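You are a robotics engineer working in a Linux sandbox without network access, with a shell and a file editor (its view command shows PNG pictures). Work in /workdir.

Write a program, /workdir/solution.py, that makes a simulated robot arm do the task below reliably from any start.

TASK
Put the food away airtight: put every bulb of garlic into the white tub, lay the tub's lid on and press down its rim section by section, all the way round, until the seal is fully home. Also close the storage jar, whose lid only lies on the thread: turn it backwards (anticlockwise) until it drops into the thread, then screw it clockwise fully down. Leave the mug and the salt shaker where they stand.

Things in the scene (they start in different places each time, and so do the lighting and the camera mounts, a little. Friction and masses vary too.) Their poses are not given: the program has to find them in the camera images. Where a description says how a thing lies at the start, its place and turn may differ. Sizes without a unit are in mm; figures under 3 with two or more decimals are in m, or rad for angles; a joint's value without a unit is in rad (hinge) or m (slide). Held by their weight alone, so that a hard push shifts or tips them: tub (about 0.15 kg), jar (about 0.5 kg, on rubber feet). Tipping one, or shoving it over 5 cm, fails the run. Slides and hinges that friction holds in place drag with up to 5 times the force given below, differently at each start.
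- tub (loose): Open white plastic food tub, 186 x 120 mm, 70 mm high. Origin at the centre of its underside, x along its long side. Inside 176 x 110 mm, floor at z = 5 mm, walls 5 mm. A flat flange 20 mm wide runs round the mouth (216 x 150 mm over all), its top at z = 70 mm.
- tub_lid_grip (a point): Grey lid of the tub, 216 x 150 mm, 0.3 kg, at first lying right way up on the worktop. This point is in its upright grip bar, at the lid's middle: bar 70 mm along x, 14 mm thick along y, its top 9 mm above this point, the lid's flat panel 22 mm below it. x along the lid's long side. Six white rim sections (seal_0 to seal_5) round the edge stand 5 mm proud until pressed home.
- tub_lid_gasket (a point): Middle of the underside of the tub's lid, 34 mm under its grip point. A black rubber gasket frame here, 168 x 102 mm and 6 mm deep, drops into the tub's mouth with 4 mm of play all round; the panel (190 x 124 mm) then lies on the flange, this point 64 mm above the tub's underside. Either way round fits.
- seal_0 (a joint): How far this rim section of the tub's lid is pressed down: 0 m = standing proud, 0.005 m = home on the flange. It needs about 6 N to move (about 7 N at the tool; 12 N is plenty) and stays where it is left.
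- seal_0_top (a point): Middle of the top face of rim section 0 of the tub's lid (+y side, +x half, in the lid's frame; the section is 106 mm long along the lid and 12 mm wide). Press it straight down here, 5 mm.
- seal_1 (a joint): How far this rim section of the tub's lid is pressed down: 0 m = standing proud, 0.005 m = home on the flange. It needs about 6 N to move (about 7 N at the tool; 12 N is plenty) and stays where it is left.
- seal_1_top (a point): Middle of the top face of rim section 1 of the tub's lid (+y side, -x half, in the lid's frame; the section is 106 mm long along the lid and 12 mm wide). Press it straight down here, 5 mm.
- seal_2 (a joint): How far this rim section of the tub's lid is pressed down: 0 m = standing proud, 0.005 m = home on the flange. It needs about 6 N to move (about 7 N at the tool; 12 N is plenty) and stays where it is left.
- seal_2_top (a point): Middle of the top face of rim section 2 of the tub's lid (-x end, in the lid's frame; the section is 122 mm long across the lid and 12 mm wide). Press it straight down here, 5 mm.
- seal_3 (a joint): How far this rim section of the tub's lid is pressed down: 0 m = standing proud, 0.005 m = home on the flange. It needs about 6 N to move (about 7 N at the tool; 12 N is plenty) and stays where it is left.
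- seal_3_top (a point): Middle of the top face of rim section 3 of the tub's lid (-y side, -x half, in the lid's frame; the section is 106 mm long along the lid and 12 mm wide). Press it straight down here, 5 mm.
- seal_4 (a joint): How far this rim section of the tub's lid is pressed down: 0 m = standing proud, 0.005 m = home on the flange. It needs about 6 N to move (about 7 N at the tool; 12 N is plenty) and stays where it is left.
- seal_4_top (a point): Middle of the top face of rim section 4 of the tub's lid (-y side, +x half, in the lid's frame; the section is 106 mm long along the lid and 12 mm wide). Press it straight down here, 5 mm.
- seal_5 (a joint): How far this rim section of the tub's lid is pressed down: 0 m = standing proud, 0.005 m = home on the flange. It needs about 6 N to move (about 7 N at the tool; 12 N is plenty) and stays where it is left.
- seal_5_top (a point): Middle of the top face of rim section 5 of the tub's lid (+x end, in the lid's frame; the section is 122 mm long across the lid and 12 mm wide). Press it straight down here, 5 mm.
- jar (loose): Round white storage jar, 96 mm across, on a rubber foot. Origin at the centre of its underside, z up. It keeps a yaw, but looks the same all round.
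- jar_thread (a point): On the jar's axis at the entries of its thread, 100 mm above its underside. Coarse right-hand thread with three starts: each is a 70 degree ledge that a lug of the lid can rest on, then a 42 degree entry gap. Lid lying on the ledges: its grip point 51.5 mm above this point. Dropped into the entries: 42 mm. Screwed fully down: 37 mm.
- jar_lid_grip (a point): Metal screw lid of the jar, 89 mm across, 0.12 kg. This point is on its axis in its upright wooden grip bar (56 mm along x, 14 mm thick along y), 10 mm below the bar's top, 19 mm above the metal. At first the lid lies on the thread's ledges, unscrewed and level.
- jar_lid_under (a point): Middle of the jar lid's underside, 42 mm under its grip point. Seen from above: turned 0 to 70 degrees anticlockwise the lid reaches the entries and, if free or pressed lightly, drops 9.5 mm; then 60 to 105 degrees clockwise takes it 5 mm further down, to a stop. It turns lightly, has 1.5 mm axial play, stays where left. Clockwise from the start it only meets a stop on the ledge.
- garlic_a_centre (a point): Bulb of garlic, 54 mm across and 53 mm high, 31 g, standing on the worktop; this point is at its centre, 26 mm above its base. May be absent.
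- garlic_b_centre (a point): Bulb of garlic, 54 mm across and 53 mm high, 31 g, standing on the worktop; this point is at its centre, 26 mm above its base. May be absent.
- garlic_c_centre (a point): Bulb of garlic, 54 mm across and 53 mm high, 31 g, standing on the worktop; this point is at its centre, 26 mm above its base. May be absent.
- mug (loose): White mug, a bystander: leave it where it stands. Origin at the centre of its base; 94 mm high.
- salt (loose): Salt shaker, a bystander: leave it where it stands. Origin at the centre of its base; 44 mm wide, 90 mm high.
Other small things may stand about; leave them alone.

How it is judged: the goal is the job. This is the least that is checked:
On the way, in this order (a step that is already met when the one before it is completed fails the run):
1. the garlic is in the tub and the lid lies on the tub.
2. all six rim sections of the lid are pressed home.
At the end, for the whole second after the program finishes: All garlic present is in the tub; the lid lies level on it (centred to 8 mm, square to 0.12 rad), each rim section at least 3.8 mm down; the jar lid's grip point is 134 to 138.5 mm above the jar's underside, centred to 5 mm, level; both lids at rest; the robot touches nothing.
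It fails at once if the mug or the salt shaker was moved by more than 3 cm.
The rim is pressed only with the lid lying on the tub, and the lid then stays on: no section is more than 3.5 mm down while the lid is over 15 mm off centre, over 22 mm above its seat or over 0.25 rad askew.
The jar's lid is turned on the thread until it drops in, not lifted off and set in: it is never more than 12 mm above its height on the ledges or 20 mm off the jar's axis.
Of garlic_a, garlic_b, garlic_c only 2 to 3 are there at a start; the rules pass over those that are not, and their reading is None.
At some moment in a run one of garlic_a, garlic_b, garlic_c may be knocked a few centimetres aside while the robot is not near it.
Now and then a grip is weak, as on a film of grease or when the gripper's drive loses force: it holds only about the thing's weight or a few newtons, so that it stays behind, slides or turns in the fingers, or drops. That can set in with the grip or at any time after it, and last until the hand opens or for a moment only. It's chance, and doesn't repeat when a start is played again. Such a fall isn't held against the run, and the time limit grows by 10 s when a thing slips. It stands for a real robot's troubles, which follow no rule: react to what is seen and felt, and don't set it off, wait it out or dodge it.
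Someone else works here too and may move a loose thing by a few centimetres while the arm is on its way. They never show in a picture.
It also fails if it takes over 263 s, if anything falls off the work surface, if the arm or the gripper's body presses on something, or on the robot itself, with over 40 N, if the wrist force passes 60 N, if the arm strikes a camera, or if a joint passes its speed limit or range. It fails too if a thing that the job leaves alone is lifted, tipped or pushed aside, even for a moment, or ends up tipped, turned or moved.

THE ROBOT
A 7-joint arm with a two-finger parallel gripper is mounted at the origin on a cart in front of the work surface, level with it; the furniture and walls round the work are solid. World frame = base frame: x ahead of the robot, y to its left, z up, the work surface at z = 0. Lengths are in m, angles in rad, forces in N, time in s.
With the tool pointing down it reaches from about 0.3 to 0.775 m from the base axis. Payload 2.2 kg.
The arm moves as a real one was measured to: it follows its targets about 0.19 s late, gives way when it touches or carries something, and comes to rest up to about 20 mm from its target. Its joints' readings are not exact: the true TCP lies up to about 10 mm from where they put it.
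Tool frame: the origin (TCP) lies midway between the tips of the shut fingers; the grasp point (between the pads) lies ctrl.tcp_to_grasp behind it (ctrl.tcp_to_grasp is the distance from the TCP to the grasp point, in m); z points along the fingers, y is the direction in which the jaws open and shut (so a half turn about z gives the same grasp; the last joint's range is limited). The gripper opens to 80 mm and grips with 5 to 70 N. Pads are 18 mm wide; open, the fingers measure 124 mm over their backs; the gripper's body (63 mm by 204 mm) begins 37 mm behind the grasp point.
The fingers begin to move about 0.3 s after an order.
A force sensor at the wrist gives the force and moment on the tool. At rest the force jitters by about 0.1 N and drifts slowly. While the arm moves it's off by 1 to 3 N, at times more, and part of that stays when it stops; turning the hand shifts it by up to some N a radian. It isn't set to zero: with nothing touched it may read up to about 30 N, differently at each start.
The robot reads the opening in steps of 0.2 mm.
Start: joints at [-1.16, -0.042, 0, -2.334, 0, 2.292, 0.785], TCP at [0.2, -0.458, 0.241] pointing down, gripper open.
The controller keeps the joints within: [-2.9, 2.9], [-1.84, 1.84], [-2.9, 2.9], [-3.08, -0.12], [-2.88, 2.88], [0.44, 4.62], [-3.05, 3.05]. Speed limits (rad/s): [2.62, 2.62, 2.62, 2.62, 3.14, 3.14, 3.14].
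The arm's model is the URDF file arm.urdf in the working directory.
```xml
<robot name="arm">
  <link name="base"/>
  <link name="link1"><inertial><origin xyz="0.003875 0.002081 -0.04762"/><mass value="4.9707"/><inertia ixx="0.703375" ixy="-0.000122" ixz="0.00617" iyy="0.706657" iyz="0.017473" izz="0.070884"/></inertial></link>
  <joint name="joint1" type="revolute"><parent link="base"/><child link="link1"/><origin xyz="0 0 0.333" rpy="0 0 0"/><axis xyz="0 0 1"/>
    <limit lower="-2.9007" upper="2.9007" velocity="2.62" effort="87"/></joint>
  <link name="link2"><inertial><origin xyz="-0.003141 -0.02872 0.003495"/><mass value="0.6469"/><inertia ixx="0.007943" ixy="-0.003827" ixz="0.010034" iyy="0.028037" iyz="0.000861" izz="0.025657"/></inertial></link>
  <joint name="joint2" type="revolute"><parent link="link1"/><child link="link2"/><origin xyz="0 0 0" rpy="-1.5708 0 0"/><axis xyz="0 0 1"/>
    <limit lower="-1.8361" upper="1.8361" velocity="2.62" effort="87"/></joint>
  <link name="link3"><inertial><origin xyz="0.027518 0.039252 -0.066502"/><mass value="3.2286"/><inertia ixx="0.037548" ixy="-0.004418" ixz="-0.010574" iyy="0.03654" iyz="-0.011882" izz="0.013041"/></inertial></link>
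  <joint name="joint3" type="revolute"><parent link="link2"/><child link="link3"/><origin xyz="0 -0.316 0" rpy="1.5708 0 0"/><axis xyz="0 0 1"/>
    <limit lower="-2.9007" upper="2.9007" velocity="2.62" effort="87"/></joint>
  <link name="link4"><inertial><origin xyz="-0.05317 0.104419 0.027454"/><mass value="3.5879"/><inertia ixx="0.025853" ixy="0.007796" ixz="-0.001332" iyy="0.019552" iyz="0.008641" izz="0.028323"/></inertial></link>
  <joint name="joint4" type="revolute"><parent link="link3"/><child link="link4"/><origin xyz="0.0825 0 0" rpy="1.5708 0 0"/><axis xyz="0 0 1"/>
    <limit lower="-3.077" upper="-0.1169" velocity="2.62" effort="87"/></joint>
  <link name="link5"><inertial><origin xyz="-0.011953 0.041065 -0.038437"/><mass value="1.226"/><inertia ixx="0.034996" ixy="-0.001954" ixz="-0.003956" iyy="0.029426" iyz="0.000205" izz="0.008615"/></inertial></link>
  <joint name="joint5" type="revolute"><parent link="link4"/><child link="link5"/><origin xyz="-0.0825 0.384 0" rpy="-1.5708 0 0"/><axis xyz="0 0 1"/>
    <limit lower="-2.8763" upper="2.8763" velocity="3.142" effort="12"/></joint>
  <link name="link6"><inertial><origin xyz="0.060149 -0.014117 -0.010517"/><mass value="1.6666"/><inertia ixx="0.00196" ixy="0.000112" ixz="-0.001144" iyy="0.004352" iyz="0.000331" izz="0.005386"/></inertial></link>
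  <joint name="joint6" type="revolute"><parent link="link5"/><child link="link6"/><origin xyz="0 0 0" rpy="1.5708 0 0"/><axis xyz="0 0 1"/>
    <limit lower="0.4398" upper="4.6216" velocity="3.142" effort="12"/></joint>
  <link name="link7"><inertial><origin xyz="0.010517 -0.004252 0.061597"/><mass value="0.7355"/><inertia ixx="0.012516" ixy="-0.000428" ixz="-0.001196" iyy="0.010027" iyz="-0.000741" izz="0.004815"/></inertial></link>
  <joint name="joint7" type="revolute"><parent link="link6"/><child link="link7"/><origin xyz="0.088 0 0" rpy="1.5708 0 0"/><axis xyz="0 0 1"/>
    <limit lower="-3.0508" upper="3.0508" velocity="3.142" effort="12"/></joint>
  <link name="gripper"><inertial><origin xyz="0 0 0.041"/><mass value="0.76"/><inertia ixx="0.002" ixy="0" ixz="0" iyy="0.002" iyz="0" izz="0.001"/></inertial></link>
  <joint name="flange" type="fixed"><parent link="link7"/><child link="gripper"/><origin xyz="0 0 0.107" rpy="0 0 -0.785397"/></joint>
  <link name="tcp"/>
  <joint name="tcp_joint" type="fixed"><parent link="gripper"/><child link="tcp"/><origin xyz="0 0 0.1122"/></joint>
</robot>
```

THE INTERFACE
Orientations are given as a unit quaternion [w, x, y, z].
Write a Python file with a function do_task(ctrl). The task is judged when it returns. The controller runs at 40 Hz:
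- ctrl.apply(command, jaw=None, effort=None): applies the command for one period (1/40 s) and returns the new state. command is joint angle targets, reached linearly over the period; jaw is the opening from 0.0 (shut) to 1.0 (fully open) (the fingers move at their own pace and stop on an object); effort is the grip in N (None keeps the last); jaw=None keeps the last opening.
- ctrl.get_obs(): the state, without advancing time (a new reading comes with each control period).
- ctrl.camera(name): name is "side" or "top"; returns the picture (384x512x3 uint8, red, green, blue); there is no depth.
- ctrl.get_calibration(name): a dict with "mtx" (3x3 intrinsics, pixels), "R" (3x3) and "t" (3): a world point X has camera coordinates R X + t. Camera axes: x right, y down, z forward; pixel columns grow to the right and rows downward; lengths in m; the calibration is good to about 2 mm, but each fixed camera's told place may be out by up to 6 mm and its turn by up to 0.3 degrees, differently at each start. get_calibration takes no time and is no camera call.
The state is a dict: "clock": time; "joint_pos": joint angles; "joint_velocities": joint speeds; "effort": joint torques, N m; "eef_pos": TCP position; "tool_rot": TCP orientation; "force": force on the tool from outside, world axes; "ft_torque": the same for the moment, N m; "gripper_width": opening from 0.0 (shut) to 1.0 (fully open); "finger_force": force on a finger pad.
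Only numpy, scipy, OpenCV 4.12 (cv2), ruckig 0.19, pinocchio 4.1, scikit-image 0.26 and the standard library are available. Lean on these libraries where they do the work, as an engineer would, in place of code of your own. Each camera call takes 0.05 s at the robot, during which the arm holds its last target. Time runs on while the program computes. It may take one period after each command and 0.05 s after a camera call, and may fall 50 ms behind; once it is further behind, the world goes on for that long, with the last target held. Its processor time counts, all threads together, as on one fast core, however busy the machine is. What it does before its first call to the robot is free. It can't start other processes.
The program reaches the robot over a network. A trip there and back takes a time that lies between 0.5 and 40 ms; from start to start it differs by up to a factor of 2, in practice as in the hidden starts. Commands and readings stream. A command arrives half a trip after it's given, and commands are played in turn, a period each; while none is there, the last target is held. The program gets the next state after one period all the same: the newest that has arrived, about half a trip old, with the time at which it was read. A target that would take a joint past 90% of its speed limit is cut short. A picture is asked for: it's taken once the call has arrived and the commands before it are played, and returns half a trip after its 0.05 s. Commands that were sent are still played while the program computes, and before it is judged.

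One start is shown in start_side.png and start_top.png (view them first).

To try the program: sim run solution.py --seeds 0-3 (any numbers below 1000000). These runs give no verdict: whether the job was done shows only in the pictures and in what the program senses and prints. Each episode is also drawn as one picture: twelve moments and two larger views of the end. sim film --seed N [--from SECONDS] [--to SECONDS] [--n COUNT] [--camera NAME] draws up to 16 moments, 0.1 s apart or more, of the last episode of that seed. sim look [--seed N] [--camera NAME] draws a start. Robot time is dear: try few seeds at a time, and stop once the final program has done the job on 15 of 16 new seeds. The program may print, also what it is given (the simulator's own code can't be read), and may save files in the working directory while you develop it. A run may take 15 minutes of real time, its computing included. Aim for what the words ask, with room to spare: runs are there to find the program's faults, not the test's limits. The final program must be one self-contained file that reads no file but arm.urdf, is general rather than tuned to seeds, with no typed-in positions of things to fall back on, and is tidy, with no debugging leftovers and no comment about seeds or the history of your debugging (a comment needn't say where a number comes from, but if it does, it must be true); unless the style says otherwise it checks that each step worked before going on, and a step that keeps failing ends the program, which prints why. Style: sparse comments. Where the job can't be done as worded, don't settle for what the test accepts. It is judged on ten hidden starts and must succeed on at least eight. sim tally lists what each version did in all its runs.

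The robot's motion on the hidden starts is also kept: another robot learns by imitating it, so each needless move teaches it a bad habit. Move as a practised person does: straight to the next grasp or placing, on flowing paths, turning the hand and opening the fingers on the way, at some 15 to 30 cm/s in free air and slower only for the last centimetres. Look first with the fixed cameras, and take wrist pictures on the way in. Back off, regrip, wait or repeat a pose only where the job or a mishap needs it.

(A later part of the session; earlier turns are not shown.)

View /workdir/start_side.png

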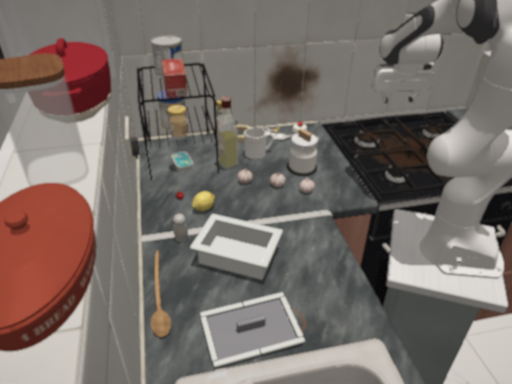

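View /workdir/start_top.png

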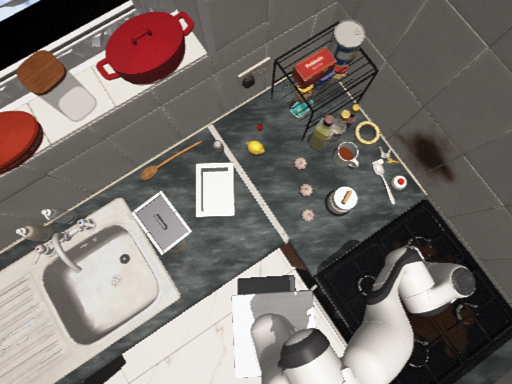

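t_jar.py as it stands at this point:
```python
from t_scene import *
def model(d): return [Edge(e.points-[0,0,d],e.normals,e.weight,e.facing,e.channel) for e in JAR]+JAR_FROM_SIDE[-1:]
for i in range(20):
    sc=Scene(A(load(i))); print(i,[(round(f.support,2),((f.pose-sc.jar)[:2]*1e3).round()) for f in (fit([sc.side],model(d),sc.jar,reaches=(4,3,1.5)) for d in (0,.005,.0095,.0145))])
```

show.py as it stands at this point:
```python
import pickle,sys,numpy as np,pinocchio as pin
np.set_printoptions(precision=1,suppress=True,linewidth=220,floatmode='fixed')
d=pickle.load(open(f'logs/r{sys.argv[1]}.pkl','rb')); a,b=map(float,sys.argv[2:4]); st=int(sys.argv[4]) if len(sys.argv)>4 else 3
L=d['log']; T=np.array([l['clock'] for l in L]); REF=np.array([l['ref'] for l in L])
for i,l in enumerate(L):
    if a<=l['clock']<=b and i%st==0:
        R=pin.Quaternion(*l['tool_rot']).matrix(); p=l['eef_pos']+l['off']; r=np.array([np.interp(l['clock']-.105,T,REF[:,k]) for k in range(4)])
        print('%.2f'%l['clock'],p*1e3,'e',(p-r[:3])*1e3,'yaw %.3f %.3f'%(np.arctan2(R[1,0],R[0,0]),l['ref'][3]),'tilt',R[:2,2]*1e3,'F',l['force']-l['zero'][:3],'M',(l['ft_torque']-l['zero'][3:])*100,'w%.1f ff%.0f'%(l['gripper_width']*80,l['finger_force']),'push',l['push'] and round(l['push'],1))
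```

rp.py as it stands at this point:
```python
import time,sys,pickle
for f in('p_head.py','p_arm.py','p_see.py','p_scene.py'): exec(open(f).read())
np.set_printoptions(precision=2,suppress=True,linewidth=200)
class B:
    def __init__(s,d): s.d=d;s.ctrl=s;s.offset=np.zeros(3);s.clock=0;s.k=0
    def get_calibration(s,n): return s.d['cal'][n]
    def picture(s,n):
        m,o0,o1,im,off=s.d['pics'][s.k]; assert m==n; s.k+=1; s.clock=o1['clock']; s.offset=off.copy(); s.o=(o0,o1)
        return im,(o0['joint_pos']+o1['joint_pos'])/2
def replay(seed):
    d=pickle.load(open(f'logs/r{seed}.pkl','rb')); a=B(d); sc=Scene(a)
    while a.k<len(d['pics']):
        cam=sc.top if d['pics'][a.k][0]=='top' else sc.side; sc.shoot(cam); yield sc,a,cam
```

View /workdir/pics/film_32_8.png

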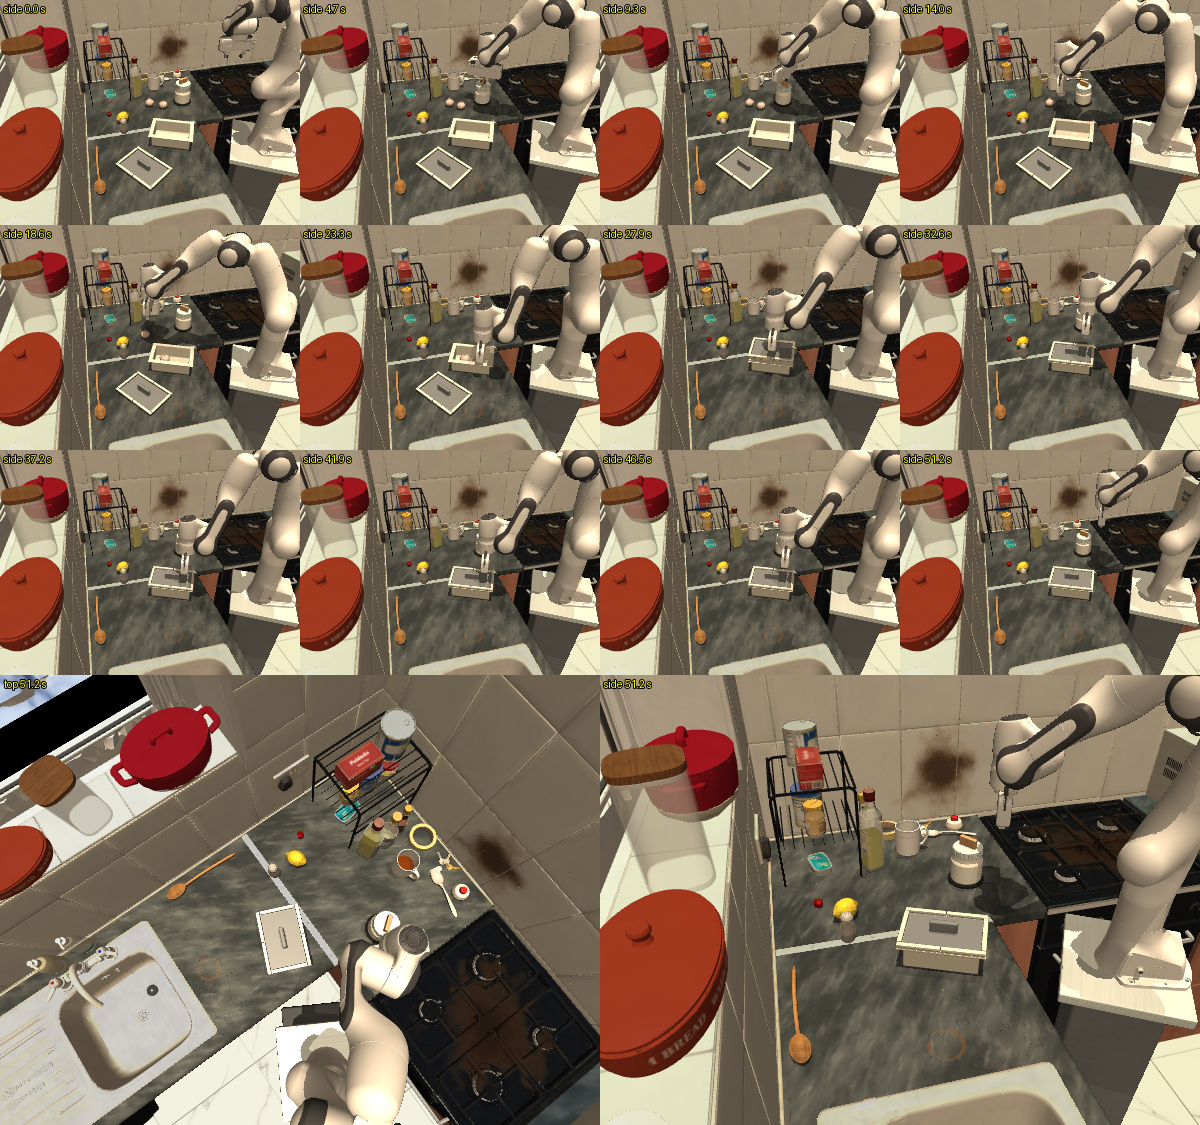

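```bash
cd /workdir && cat > t_jar.py <<'E'
exec(open('rp.py').read())
rows=[]
for seed in map(int,sys.argv[1:]):
  d=pickle.load(open(f'logs/r{seed}.pkl','rb')); a=B(d); sc=Scene(a)
  side=[p for p in d['pics'] if p[0]=='side']; row=[]
  c=sc.side.project(np.r_[sc.jar[:2],.08]).astype(int); print(seed,sc.jar_metal,sc.jar)
  for p in (side[0],side[1],side[2],side[-3],side[-1]):
    t=cv2.resize(p[3][c[1]-32:c[1]+28,c[0]-24:c[0]+24,::-1],None,fx=6,fy=6,interpolation=cv2.INTER_CUBIC); cv2.putText(t,'%d %.1f'%(seed,p[1]['clock']),(3,14),0,.5,(0,255,255),1); row.append(t)
    sc.side.load(p[3]); print('  %.1f'%p[1]['clock'],{round(m*1e3):round(fit([sc.side],jar_lid(m)+JAR_FOOT,sc.jar,reaches=(4,3,1.5)).support,2) for m in (.137,.1325,.128,.123,.118,.113)})
  rows.append(np.hstack(row))
cv2.imwrite('pics/jar.png',np.vstack(rows))
E
python t_jar.py 8 9 4
```

View /workdir/pics/jar.png

```text
8 0.1325 [ 0.46 -0.26  0.    1.02  0.    0.  ]
  0.1 {137: np.float64(0.71), 132: np.float64(0.73), 128: np.float64(0.66), 123: np.float64(0.43), 118: np.float64(0.46), 113: np.float64(0.48)}
  1.9 {137: np.float64(0.64), 132: np.float64(0.72), 128: np.float64(0.63), 123: np.float64(0.47), 118: np.float64(0.45), 113: np.float64(0.48)}
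  10.1 {137: np.float64(0.46), 132: np.float64(0.47), 128: np.float64(0.48), 123: np.float64(0.68), 118: np.float64(0.7), 113: np.float64(0.52)}
  44.4 {137: np.float64(0.43), 132: np.float64(0.43), 128: np.float64(0.46), 123: np.float64(0.65), 118: np.float64(0.73), 113: np.float64(0.6)}
  49.6 {137: np.float64(0.43), 132: np.float64(0.44), 128: np.float64(0.46), 123: np.float64(0.65), 118: np.float64(0.73), 113: np.float64(0.61)}
9 0.12300000000000001 [ 0.49 -0.34  0.    0.96  0.    0.  ]
  0.1 {137: np.float64(0.42), 132: np.float64(0.49), 128: np.float64(0.62), 123: np.float64(0.77), 118: np.float64(0.74), 113: np.float64(0.46)}
  1.9 {137: np.float64(0.41), 132: np.float64(0.48), 128: np.float64(0.55), 123: np.float64(0.69), 118: np.float64(0.65), 113: np.float64(0.42)}
  9.2 {137: np.float64(0.43), 132: np.float64(0.42), 128: np.float64(0.44), 123: np.float64(0.46), 118: np.float64(0.47), 113: np.float64(0.46)}
  39.3 {137: np.float64(0.37), 132: np.float64(0.39), 128: np.float64(0.39), 123: np.float64(0.42), 118: np.float64(0.54), 113: np.float64(0.53)}
  43.1 {137: np.float64(0.16), 132: np.float64(0.22), 128: np.float64(0.25), 123: np.float64(0.21), 118: np.float64(0.2), 113: np.float64(0.22)}
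4 0.1325 [ 0.44 -0.25  0.    1.28  0.    0.  ]
  0.1 {137: np.float64(0.59), 132: np.float64(0.83), 128: np.float64(0.81), 123: np.float64(0.49), 118: np.float64(0.4), 113: np.float64(0.46)}
  2.0 {137: np.float64(0.54), 132: np.float64(0.71), 128: np.float64(0.76), 123: np.float64(0.57), 118: np.float64(0.46), 113: np.float64(0.47)}
  8.0 {137: np.float64(0.47), 132: np.float64(0.45), 128: np.float64(0.44), 123: np.float64(0.48), 118: np.float64(0.65), 113: np.float64(0.75)}
  31.8 {137: np.float64(0.41), 132: np.float64(0.45), 128: np.float64(0.55), 123: np.float64(0.61), 118: np.float64(0.65), 113: np.float64(0.6)}
  39.2 {137: np.float64(0.41), 132: np.float64(0.44), 128: np.float64(0.56), 123: np.float64(0.6), 118: np.float64(0.65), 113: np.float64(0.61)}
```

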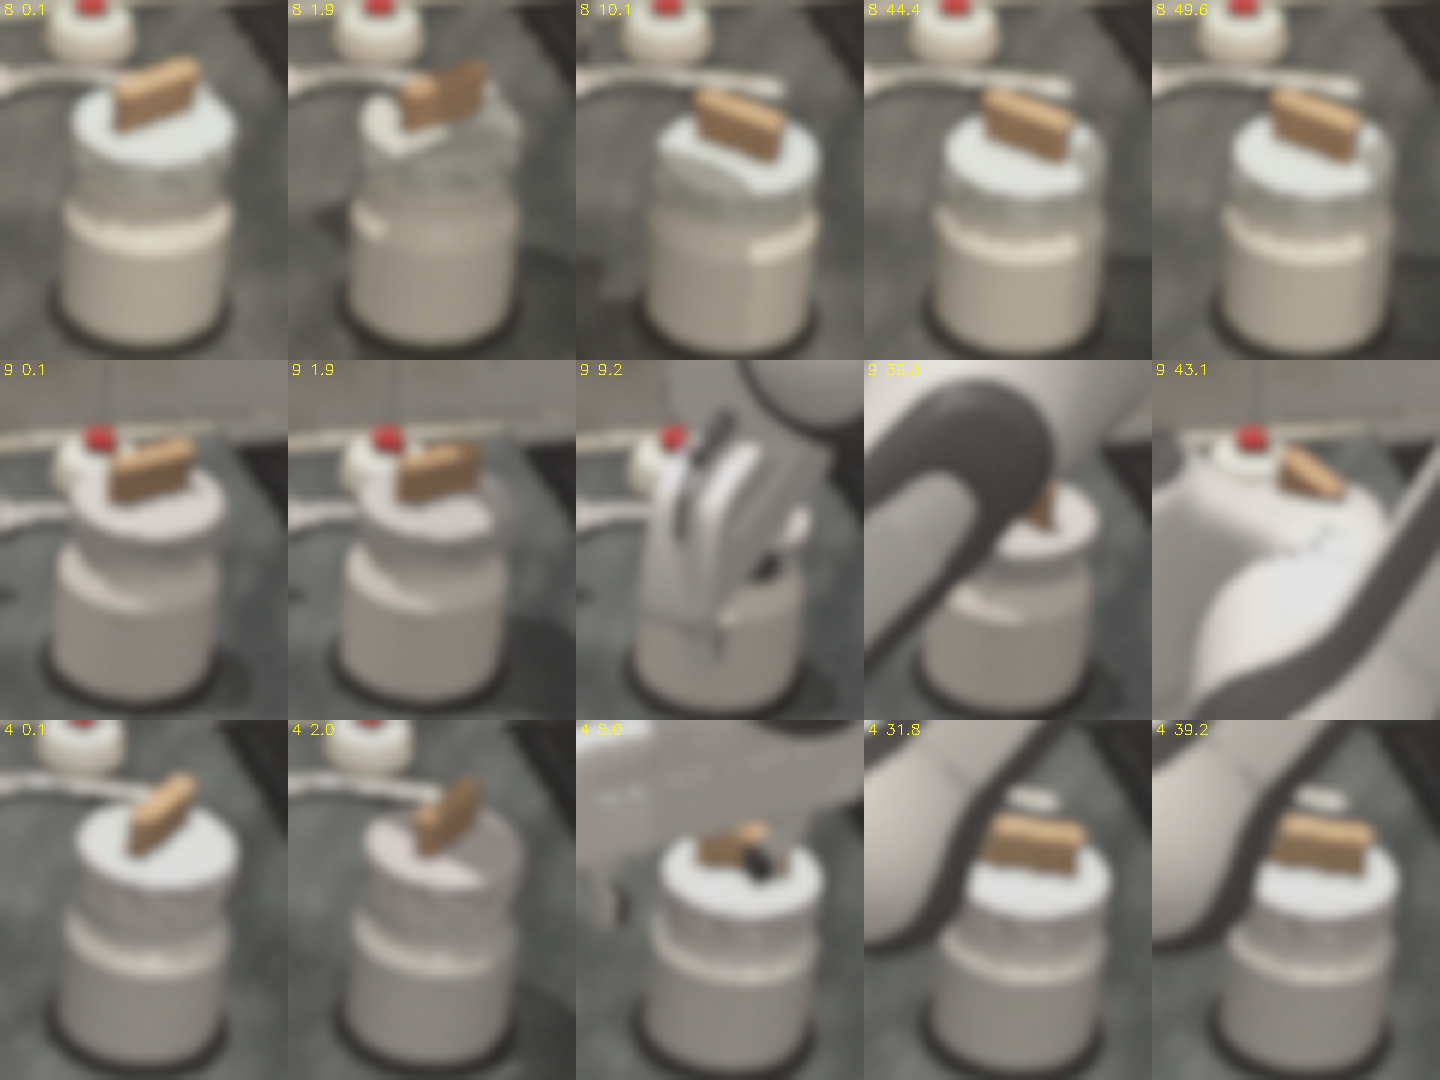

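```bash
cd /workdir && python show.py 9 34.8 38.6 2 | cut -c1-170
```

```text
34.81 [536.5  59.6  76.8] e [ 0.1 -0.6 -1.2] yaw 0.124 0.122 tilt [ 0.4 -0.1] F [-5.2 -0.7 19.2] M [-23.3 106.2  -1.9] w0.4 ff10 push 14.9
34.86 [536.5  59.6  76.8] e [ 0.1 -0.6  0.1] yaw 0.124 0.122 tilt [ 0.4 -0.1] F [-5.1 -0.8 18.7] M [-24.1 106.8  -3.4] w0.4 ff9 push None
34.91 [536.5  59.6  76.8] e [ 0.0 -0.6  0.0] yaw 0.124 0.122 tilt [ 0.2 -0.1] F [-3.4 -0.9 17.4] M [-24.6  71.4  -1.6] w0.4 ff8 push None
34.96 [536.6  59.6  77.1] e [ 0.2 -0.6  0.3] yaw 0.124 0.122 tilt [ 0.8 -0.1] F [-1.8  0.1  9.4] M [-5.1 29.2 -1.3] w0.4 ff5 push None
35.01 [537.0  59.7  77.8] e [ 0.5 -0.5  0.7] yaw 0.124 0.122 tilt [2.0 0.1] F [-0.2  0.4 -0.2] M [ 4.2 -1.7  1.4] w0.4 ff0 push None
35.06 [537.0  59.7  78.6] e [ 0.6 -0.5  0.4] yaw 0.124 0.122 tilt [2.2 0.1] F [-0.0  0.1 -0.5] M [ 5.9 -1.9 -0.4] w0.4 ff0 push None
35.11 [537.1  59.7  80.6] e [ 0.7 -0.5 -0.0] yaw 0.124 0.122 tilt [1.9 0.1] F [-0.9  0.1 -0.4] M [ 4.6 -1.7  0.4] w0.4 ff0 push None
35.16 [537.3  59.7  83.7] e [ 0.7 -0.5 -0.2] yaw 0.124 0.122 tilt [1.7 0.1] F [-0.6  0.3  0.2] M [ 5.7 -1.4 -0.2] w0.4 ff0 push None
35.21 [537.6  59.8  87.4] e [ 0.5 -0.5 -0.0] yaw 0.124 0.122 tilt [1.9 0.1] F [-2.1  0.4  0.3] M [ 4.5  4.6 -0.1] w0.4 ff0 push None
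35.26 [539.0  59.9  91.1] e [ 0.2 -0.6  0.4] yaw 0.124 0.122 tilt [2.1 0.1] F [-1.0  0.6  0.6] M [ 3.1  7.7 -0.3] w0.4 ff0 push None
35.31 [542.2  60.3  94.2] e [-0.2 -0.6  1.1] yaw 0.124 0.122 tilt [2.6 0.2] F [-0.9  0.8  1.5] M [ 3.3 12.9  0.6] w0.4 ff0 push None
35.36 [547.3  60.8  96.1] e [-0.5 -0.6  1.9] yaw 0.124 0.122 tilt [3.3 0.2] F [-1.6  0.3  0.8] M [ 3.1 10.7 -0.7] w0.4 ff0 push None
35.41 [554.4  61.6  96.9] e [-0.8 -0.6  2.4] yaw 0.124 0.122 tilt [3.8 0.3] F [-1.5  0.6 -0.2] M [ 4.1  9.8 -0.2] w0.4 ff0 push None
35.46 [563.4  62.6  97.1] e [-1.0 -0.6  2.6] yaw 0.124 0.122 tilt [4.1 0.3] F [-2.8  0.5  0.9] M [ 4.4  7.4 -0.8] w0.4 ff0 push None
35.51 [574.0  63.8  97.1] e [-1.1 -0.5  2.6] yaw 0.124 0.122 tilt [4.2 0.3] F [-1.5 -0.4 -0.5] M [ 4.2  3.4 -0.0] w0.4 ff0 push None
35.56 [585.5  65.1  96.9] e [-1.0 -0.5  2.4] yaw 0.124 0.122 tilt [4.3 0.3] F [-1.9  0.5 -0.7] M [ 5.6 -1.0 -0.1] w0.4 ff0 push None
35.61 [597.1  66.4  96.6] e [-0.8 -0.4  2.1] yaw 0.124 0.122 tilt [4.3 0.3] F [-1.8  0.1  0.1] M [ 4.8 -4.3  0.2] w0.4 ff0 push None
35.66 [608.4  67.6  96.2] e [-0.5 -0.3  1.7] yaw 0.124 0.122 tilt [4.2 0.3] F [0.4 1.5 0.4] M [ 5.2 -8.5  0.2] w0.4 ff0 push None
35.71 [618.7  68.8  95.8] e [-0.2 -0.3  1.3] yaw 0.124 0.122 tilt [3.9 0.2] F [0.7 1.5 0.2] M [  5.7 -12.0  -0.2] w0.4 ff0 push None
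35.76 [627.3  69.8  95.1] e [ 0.1 -0.2  0.9] yaw 0.124 0.122 tilt [3.4 0.2] F [0.3 0.6 0.1] M [  6.2 -15.0   0.5] w0.4 ff0 push None
35.89 [640.5  71.2  90.3] e [ 1.3 -0.0 -0.1] yaw 0.124 0.122 tilt [ 1.6 -0.0] F [ 0.4 -0.2 -0.1] M [ 0.3 -1.1 -0.3] w0.4 ff0 push None
35.94 [642.6  71.5  87.9] e [ 1.8  0.1 -1.0] yaw 0.124 0.122 tilt [ 0.4 -0.2] F [ 0.1  0.5 -0.1] M [-0.5  1.4 -0.4] w0.4 ff0 push None
35.99 [643.4  71.5  85.9] e [ 1.6  0.0 -1.7] yaw 0.124 0.122 tilt [-0.9 -0.3] F [-0.1  0.0 -0.2] M [ 0.1 -3.9 -0.6] w0.4 ff0 push None
36.04 [643.0  71.5  84.5] e [ 1.1 -0.0 -1.9] yaw 0.124 0.122 tilt [-2.7 -0.5] F [-0.3  0.0 -0.2] M [-2.9  7.1  0.9] w0.4 ff0 push None
36.09 [642.6  71.5  83.7] e [ 0.7 -0.1 -1.6] yaw 0.124 0.122 tilt [-3.1 -0.6] F [ 0.3 -0.3 -0.5] M [-1.7  5.9 -0.7] w0.4 ff0 push None
36.14 [642.6  71.4  83.5] e [ 0.7 -0.1 -0.7] yaw 0.124 0.122 tilt [-1.8 -0.4] F [-1.1 -0.3  2.4] M [-4.2 30.7 -1.3] w0.4 ff1 push None
36.19 [642.5  71.4  83.5] e [ 0.7 -0.1  0.4] yaw 0.124 0.122 tilt [-1.5 -0.4] F [-0.8 -0.1  2.0] M [-2.9 26.3 -1.3] w0.4 ff1 push None
36.24 [642.5  71.4  83.5] e [ 0.7 -0.1  1.4] yaw 0.124 0.122 tilt [-1.2 -0.4] F [-1.4 -0.4  3.3] M [-6.1 39.3 -1.3] w0.4 ff2 push None
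36.29 [642.5  71.4  83.4] e [ 0.7 -0.1  2.5] yaw 0.124 0.122 tilt [-1.1 -0.3] F [-1.6 -0.3  4.0] M [-8.0 44.3 -0.9] w0.4 ff2 push None
36.34 [642.5  71.4  83.4] e [ 0.7 -0.1  3.6] yaw 0.124 0.122 tilt [-0.9 -0.3] F [-2.0 -0.4  5.0] M [-9.6 51.5 -1.7] w0.4 ff3 push 11.9
36.39 [642.5  71.4  83.4] e [ 0.7 -0.1  4.6] yaw 0.124 0.122 tilt [-0.7 -0.3] F [-2.3 -0.3  6.2] M [-11.1  62.3  -1.4] w0.4 ff3 push 12.8
36.44 [642.3  71.4  83.1] e [ 0.5 -0.1  0.8] yaw 0.124 0.122 tilt [-1.1 -0.3] F [-1.2 -0.9  9.5] M [-17.4  40.5  -0.2] w0.4 ff4 push 13.7
36.49 [642.1  71.4  82.7] e [ 0.3 -0.1 -0.6] yaw 0.124 0.122 tilt [-0.8 -0.3] F [ 1.0 -0.2 12.4] M [-11.1 -13.7   0.0] w0.4 ff6 push 14.6
36.54 [642.1  71.4  82.3] e [ 0.3 -0.1 -1.1] yaw 0.124 0.122 tilt [-0.4 -0.3] F [ 1.5  0.2 12.3] M [ -6.0 -27.9   1.0] w0.4 ff6 push 15.5
36.59 [642.1  71.4  81.4] e [ 0.2 -0.1 -1.6] yaw 0.124 0.122 tilt [-0.1 -0.2] F [ 1.8  0.0 12.5] M [ -2.2 -37.2   1.1] w0.4 ff6 push 16.4
36.64 [642.0  71.4  80.1] e [ 0.2 -0.1 -2.5] yaw 0.124 0.122 tilt [ 0.1 -0.2] F [ 2.2  0.2 12.4] M [  3.3 -50.8   0.2] w0.4 ff6 push 14.5
36.69 [642.0  71.4  78.4] e [ 0.2 -0.1 -3.6] yaw 0.124 0.122 tilt [ 0.4 -0.2] F [ 3.5  0.6 12.7] M [  9.6 -63.8   1.5] w0.4 ff6 push 14.5
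36.74 [642.3  71.3  77.9] e [ 0.5 -0.2 -3.0] yaw 0.123 0.122 tilt [ 1.7 -0.0] F [-2.7  1.5 12.8] M [38.7 68.9  1.8] w0.4 ff6 push 14.5
36.79 [642.3  71.4  77.9] e [ 0.4 -0.1 -1.5] yaw 0.124 0.122 tilt [1.7 0.1] F [-3.1 -0.4 17.0] M [-16.9  71.9  -2.2] w0.4 ff9 push 14.5
36.84 [642.3  71.4  77.9] e [ 0.4 -0.1  0.1] yaw 0.124 0.122 tilt [1.7 0.1] F [-2.9 -0.3 16.7] M [-17.3  70.4  -0.9] w0.4 ff8 push 14.5
36.89 [642.2  71.4  77.9] e [ 0.4 -0.1 -0.0] yaw 0.124 0.122 tilt [1.4 0.0] F [-1.0  0.1 16.2] M [-1.3 33.9 -1.0] w0.4 ff8 push None
36.94 [642.2  71.4  77.9] e [ 0.4 -0.1 -0.0] yaw 0.124 0.122 tilt [1.4 0.0] F [-1.1  0.4 15.8] M [-0.1 31.8 -0.9] w0.4 ff8 push None
36.99 [642.6  71.5  78.6] e [ 0.7 -0.1  0.7] yaw 0.124 0.122 tilt [2.6 0.2] F [-0.1  0.0  0.5] M [ 3.9  6.1 -1.1] w0.4 ff0 push None
37.04 [642.6  71.5  79.0] e [ 0.7 -0.1  0.5] yaw 0.124 0.122 tilt [2.5 0.2] F [ 0.3 -0.4 -0.4] M [-2.7  5.8 -0.5] w0.4 ff0 push None
37.09 [642.4  71.4  80.0] e [ 0.6 -0.1 -0.3] yaw 0.124 0.122 tilt [1.5 0.1] F [-0.1  0.0 -0.7] M [-0.8  7.2 -0.6] w0.4 ff0 push None
37.14 [642.3  71.4  82.1] e [ 0.4 -0.2 -1.1] yaw 0.124 0.122 tilt [ 0.6 -0.0] F [ 0.2 -0.1 -0.6] M [-0.5  7.5 -0.1] w0.4 ff0 push None
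37.19 [642.4  71.7  85.0] e [ 0.2 -0.5 -1.5] yaw 0.124 0.122 tilt [ 0.2 -0.1] F [-0.4 -0.7 -0.5] M [-5.1 10.1  0.2] w0.4 ff0 push None
37.24 [642.9  72.7  88.3] e [-0.1 -1.0 -1.5] yaw 0.123 0.122 tilt [-0.0 -0.1] F [-0.6 -1.2 -0.0] M [-10.1  12.1  -0.7] w0.4 ff0 push None
37.29 [644.5  75.3  91.4] e [-0.2 -1.5 -1.1] yaw 0.122 0.122 tilt [ 0.2 -0.1] F [0.2 0.0 0.6] M [-11.5   8.8  -0.1] w0.4 ff0 push None
37.34 [647.0  79.7  93.8] e [-0.4 -1.8 -0.2] yaw 0.122 0.122 tilt [ 0.6 -0.0] F [-0.6 -1.6  0.3] M [-12.8  12.5   0.2] w0.4 ff0 push None
37.39 [650.4  86.1  95.1] e [-0.5 -1.9  0.6] yaw 0.122 0.122 tilt [1.1 0.0] F [-0.7 -1.1  0.7] M [-10.4  10.8   0.3] w0.4 ff0 push None
37.44 [654.4  94.1  95.6] e [-0.7 -1.5  1.1] yaw 0.122 0.122 tilt [1.5 0.1] F [ 0.2 -0.2  0.5] M [-5.5 10.3  0.0] w0.4 ff0 push None
37.49 [658.9 103.1  95.9] e [-0.8 -0.9  1.4] yaw 0.123 0.122 tilt [1.7 0.2] F [ 1.6 -0.7 -0.3] M [-2.4  7.8 -0.6] w0.4 ff0 push None
37.54 [663.5 112.5  96.0] e [-0.9 -0.1  1.5] yaw 0.123 0.122 tilt [1.9 0.2] F [ 0.1 -0.5 -1.6] M [ 2.2  5.5 -0.2] w0.4 ff0 push None
37.59 [668.0 121.5  95.9] e [-1.0  0.7  1.4] yaw 0.123 0.122 tilt [1.9 0.2] F [-0.6 -0.2 -0.7] M [5.9 3.5 0.2] w0.4 ff0 push None
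37.64 [672.1 129.6  95.6] e [-1.0  1.3  1.2] yaw 0.123 0.122 tilt [1.8 0.2] F [ 0.4  0.8 -0.5] M [ 9.5  2.0 -0.1] w0.4 ff0 push None
37.77 [679.0 142.4  91.6] e [-0.7  2.1  0.5] yaw 0.123 0.122 tilt [0.9 0.1] F [-0.4  1.3  0.6] M [ 4.1 -1.8  0.6] w0.4 ff0 push None
37.83 [680.1 143.9  89.0] e [-0.2  2.5 -0.6] yaw 0.123 0.122 tilt [-0.0 -0.1] F [0.3 0.2 0.1] M [ 2.1 -0.3  0.2] w0.4 ff0 push None
37.88 [680.7 144.1  86.5] e [-0.1  1.7 -1.6] yaw 0.122 0.122 tilt [-1.4 -0.4] F [0.1 0.6 0.2] M [-4.1 -7.5  0.0] w0.4 ff0 push None
37.92 [680.7 143.5  84.7] e [-0.3  0.9 -2.3] yaw 0.121 0.122 tilt [-3.1 -0.8] F [-0.7  0.3 -0.0] M [-5.8  1.5  0.7] w0.4 ff0 push None
37.98 [680.8 143.0  84.0] e [-0.2  0.4 -1.9] yaw 0.120 0.122 tilt [-3.0 -0.7] F [-1.8  0.4  4.2] M [ 1.5 37.0  0.3] w0.4 ff2 push None
38.02 [680.8 143.0  84.0] e [-0.1  0.4 -0.7] yaw 0.120 0.122 tilt [-2.8 -0.7] F [-1.7  0.2  3.8] M [-8.2 28.4 -0.8] w0.4 ff2 push 12.0
38.08 [680.8 143.0  84.0] e [-0.1  0.4  0.4] yaw 0.120 0.122 tilt [-2.8 -0.7] F [-1.8  0.1  3.7] M [-6.6 30.4 -0.9] w0.4 ff2 push 12.9
38.12 [680.5 142.9  83.4] e [-0.4  0.3 -0.6] yaw 0.120 0.122 tilt [-3.4 -0.8] F [-0.2  0.4 12.6] M [-1.7 -2.1 -1.8] w0.4 ff6 push 13.8
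38.17 [680.5 142.9  82.9] e [-0.5  0.3 -1.2] yaw 0.120 0.122 tilt [-3.0 -0.7] F [ 0.1  1.3 12.9] M [ 2.1 -9.8 -0.2] w0.4 ff6 push 14.7
38.23 [680.4 142.9  82.1] e [-0.5  0.3 -1.7] yaw 0.120 0.122 tilt [-2.7 -0.7] F [ 1.0  1.4 13.5] M [  7.8 -22.8  -0.2] w0.4 ff6 push 15.6
38.27 [680.4 142.9  80.9] e [-0.5  0.3 -2.3] yaw 0.120 0.122 tilt [-2.4 -0.6] F [ 1.0  1.4 13.9] M [ 11.5 -32.1   0.2] w0.4 ff6 push 15.5
38.33 [680.4 142.9  79.2] e [-0.6  0.3 -3.5] yaw 0.121 0.122 tilt [-2.2 -0.6] F [ 2.2  1.7 14.1] M [ 18.2 -43.9   0.1] w0.4 ff6 push 15.5
38.38 [680.7 143.0  78.1] e [-0.2  0.4 -3.5] yaw 0.120 0.122 tilt [-0.6 -0.2] F [-2.5  0.9 20.0] M [ 3.6 51.7 -1.8] w0.4 ff9 push 15.5
38.42 [680.7 143.0  78.3] e [-0.2  0.4 -1.9] yaw 0.121 0.122 tilt [-0.4 -0.2] F [-4.5  0.5 19.2] M [-2.2 90.1 -2.0] w0.4 ff10 push 15.5
38.48 [680.7 143.0  78.3] e [-0.2  0.4 -0.1] yaw 0.121 0.122 tilt [-0.4 -0.2] F [-4.9  0.3 19.2] M [ -8.6 103.1  -1.9] w0.4 ff9 push 15.5
38.52 [680.7 143.0  78.3] e [-0.2  0.4  0.0] yaw 0.121 0.122 tilt [-0.4 -0.2] F [-5.3  0.1 19.1] M [-11.7 107.8  -2.3] w0.4 ff9 push None
38.58 [680.7 143.0  78.3] e [-0.2  0.4 -0.0] yaw 0.121 0.122 tilt [-0.4 -0.2] F [-5.3  0.1 19.1] M [-12.3 109.1  -2.0] w0.4 ff9 push None
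```

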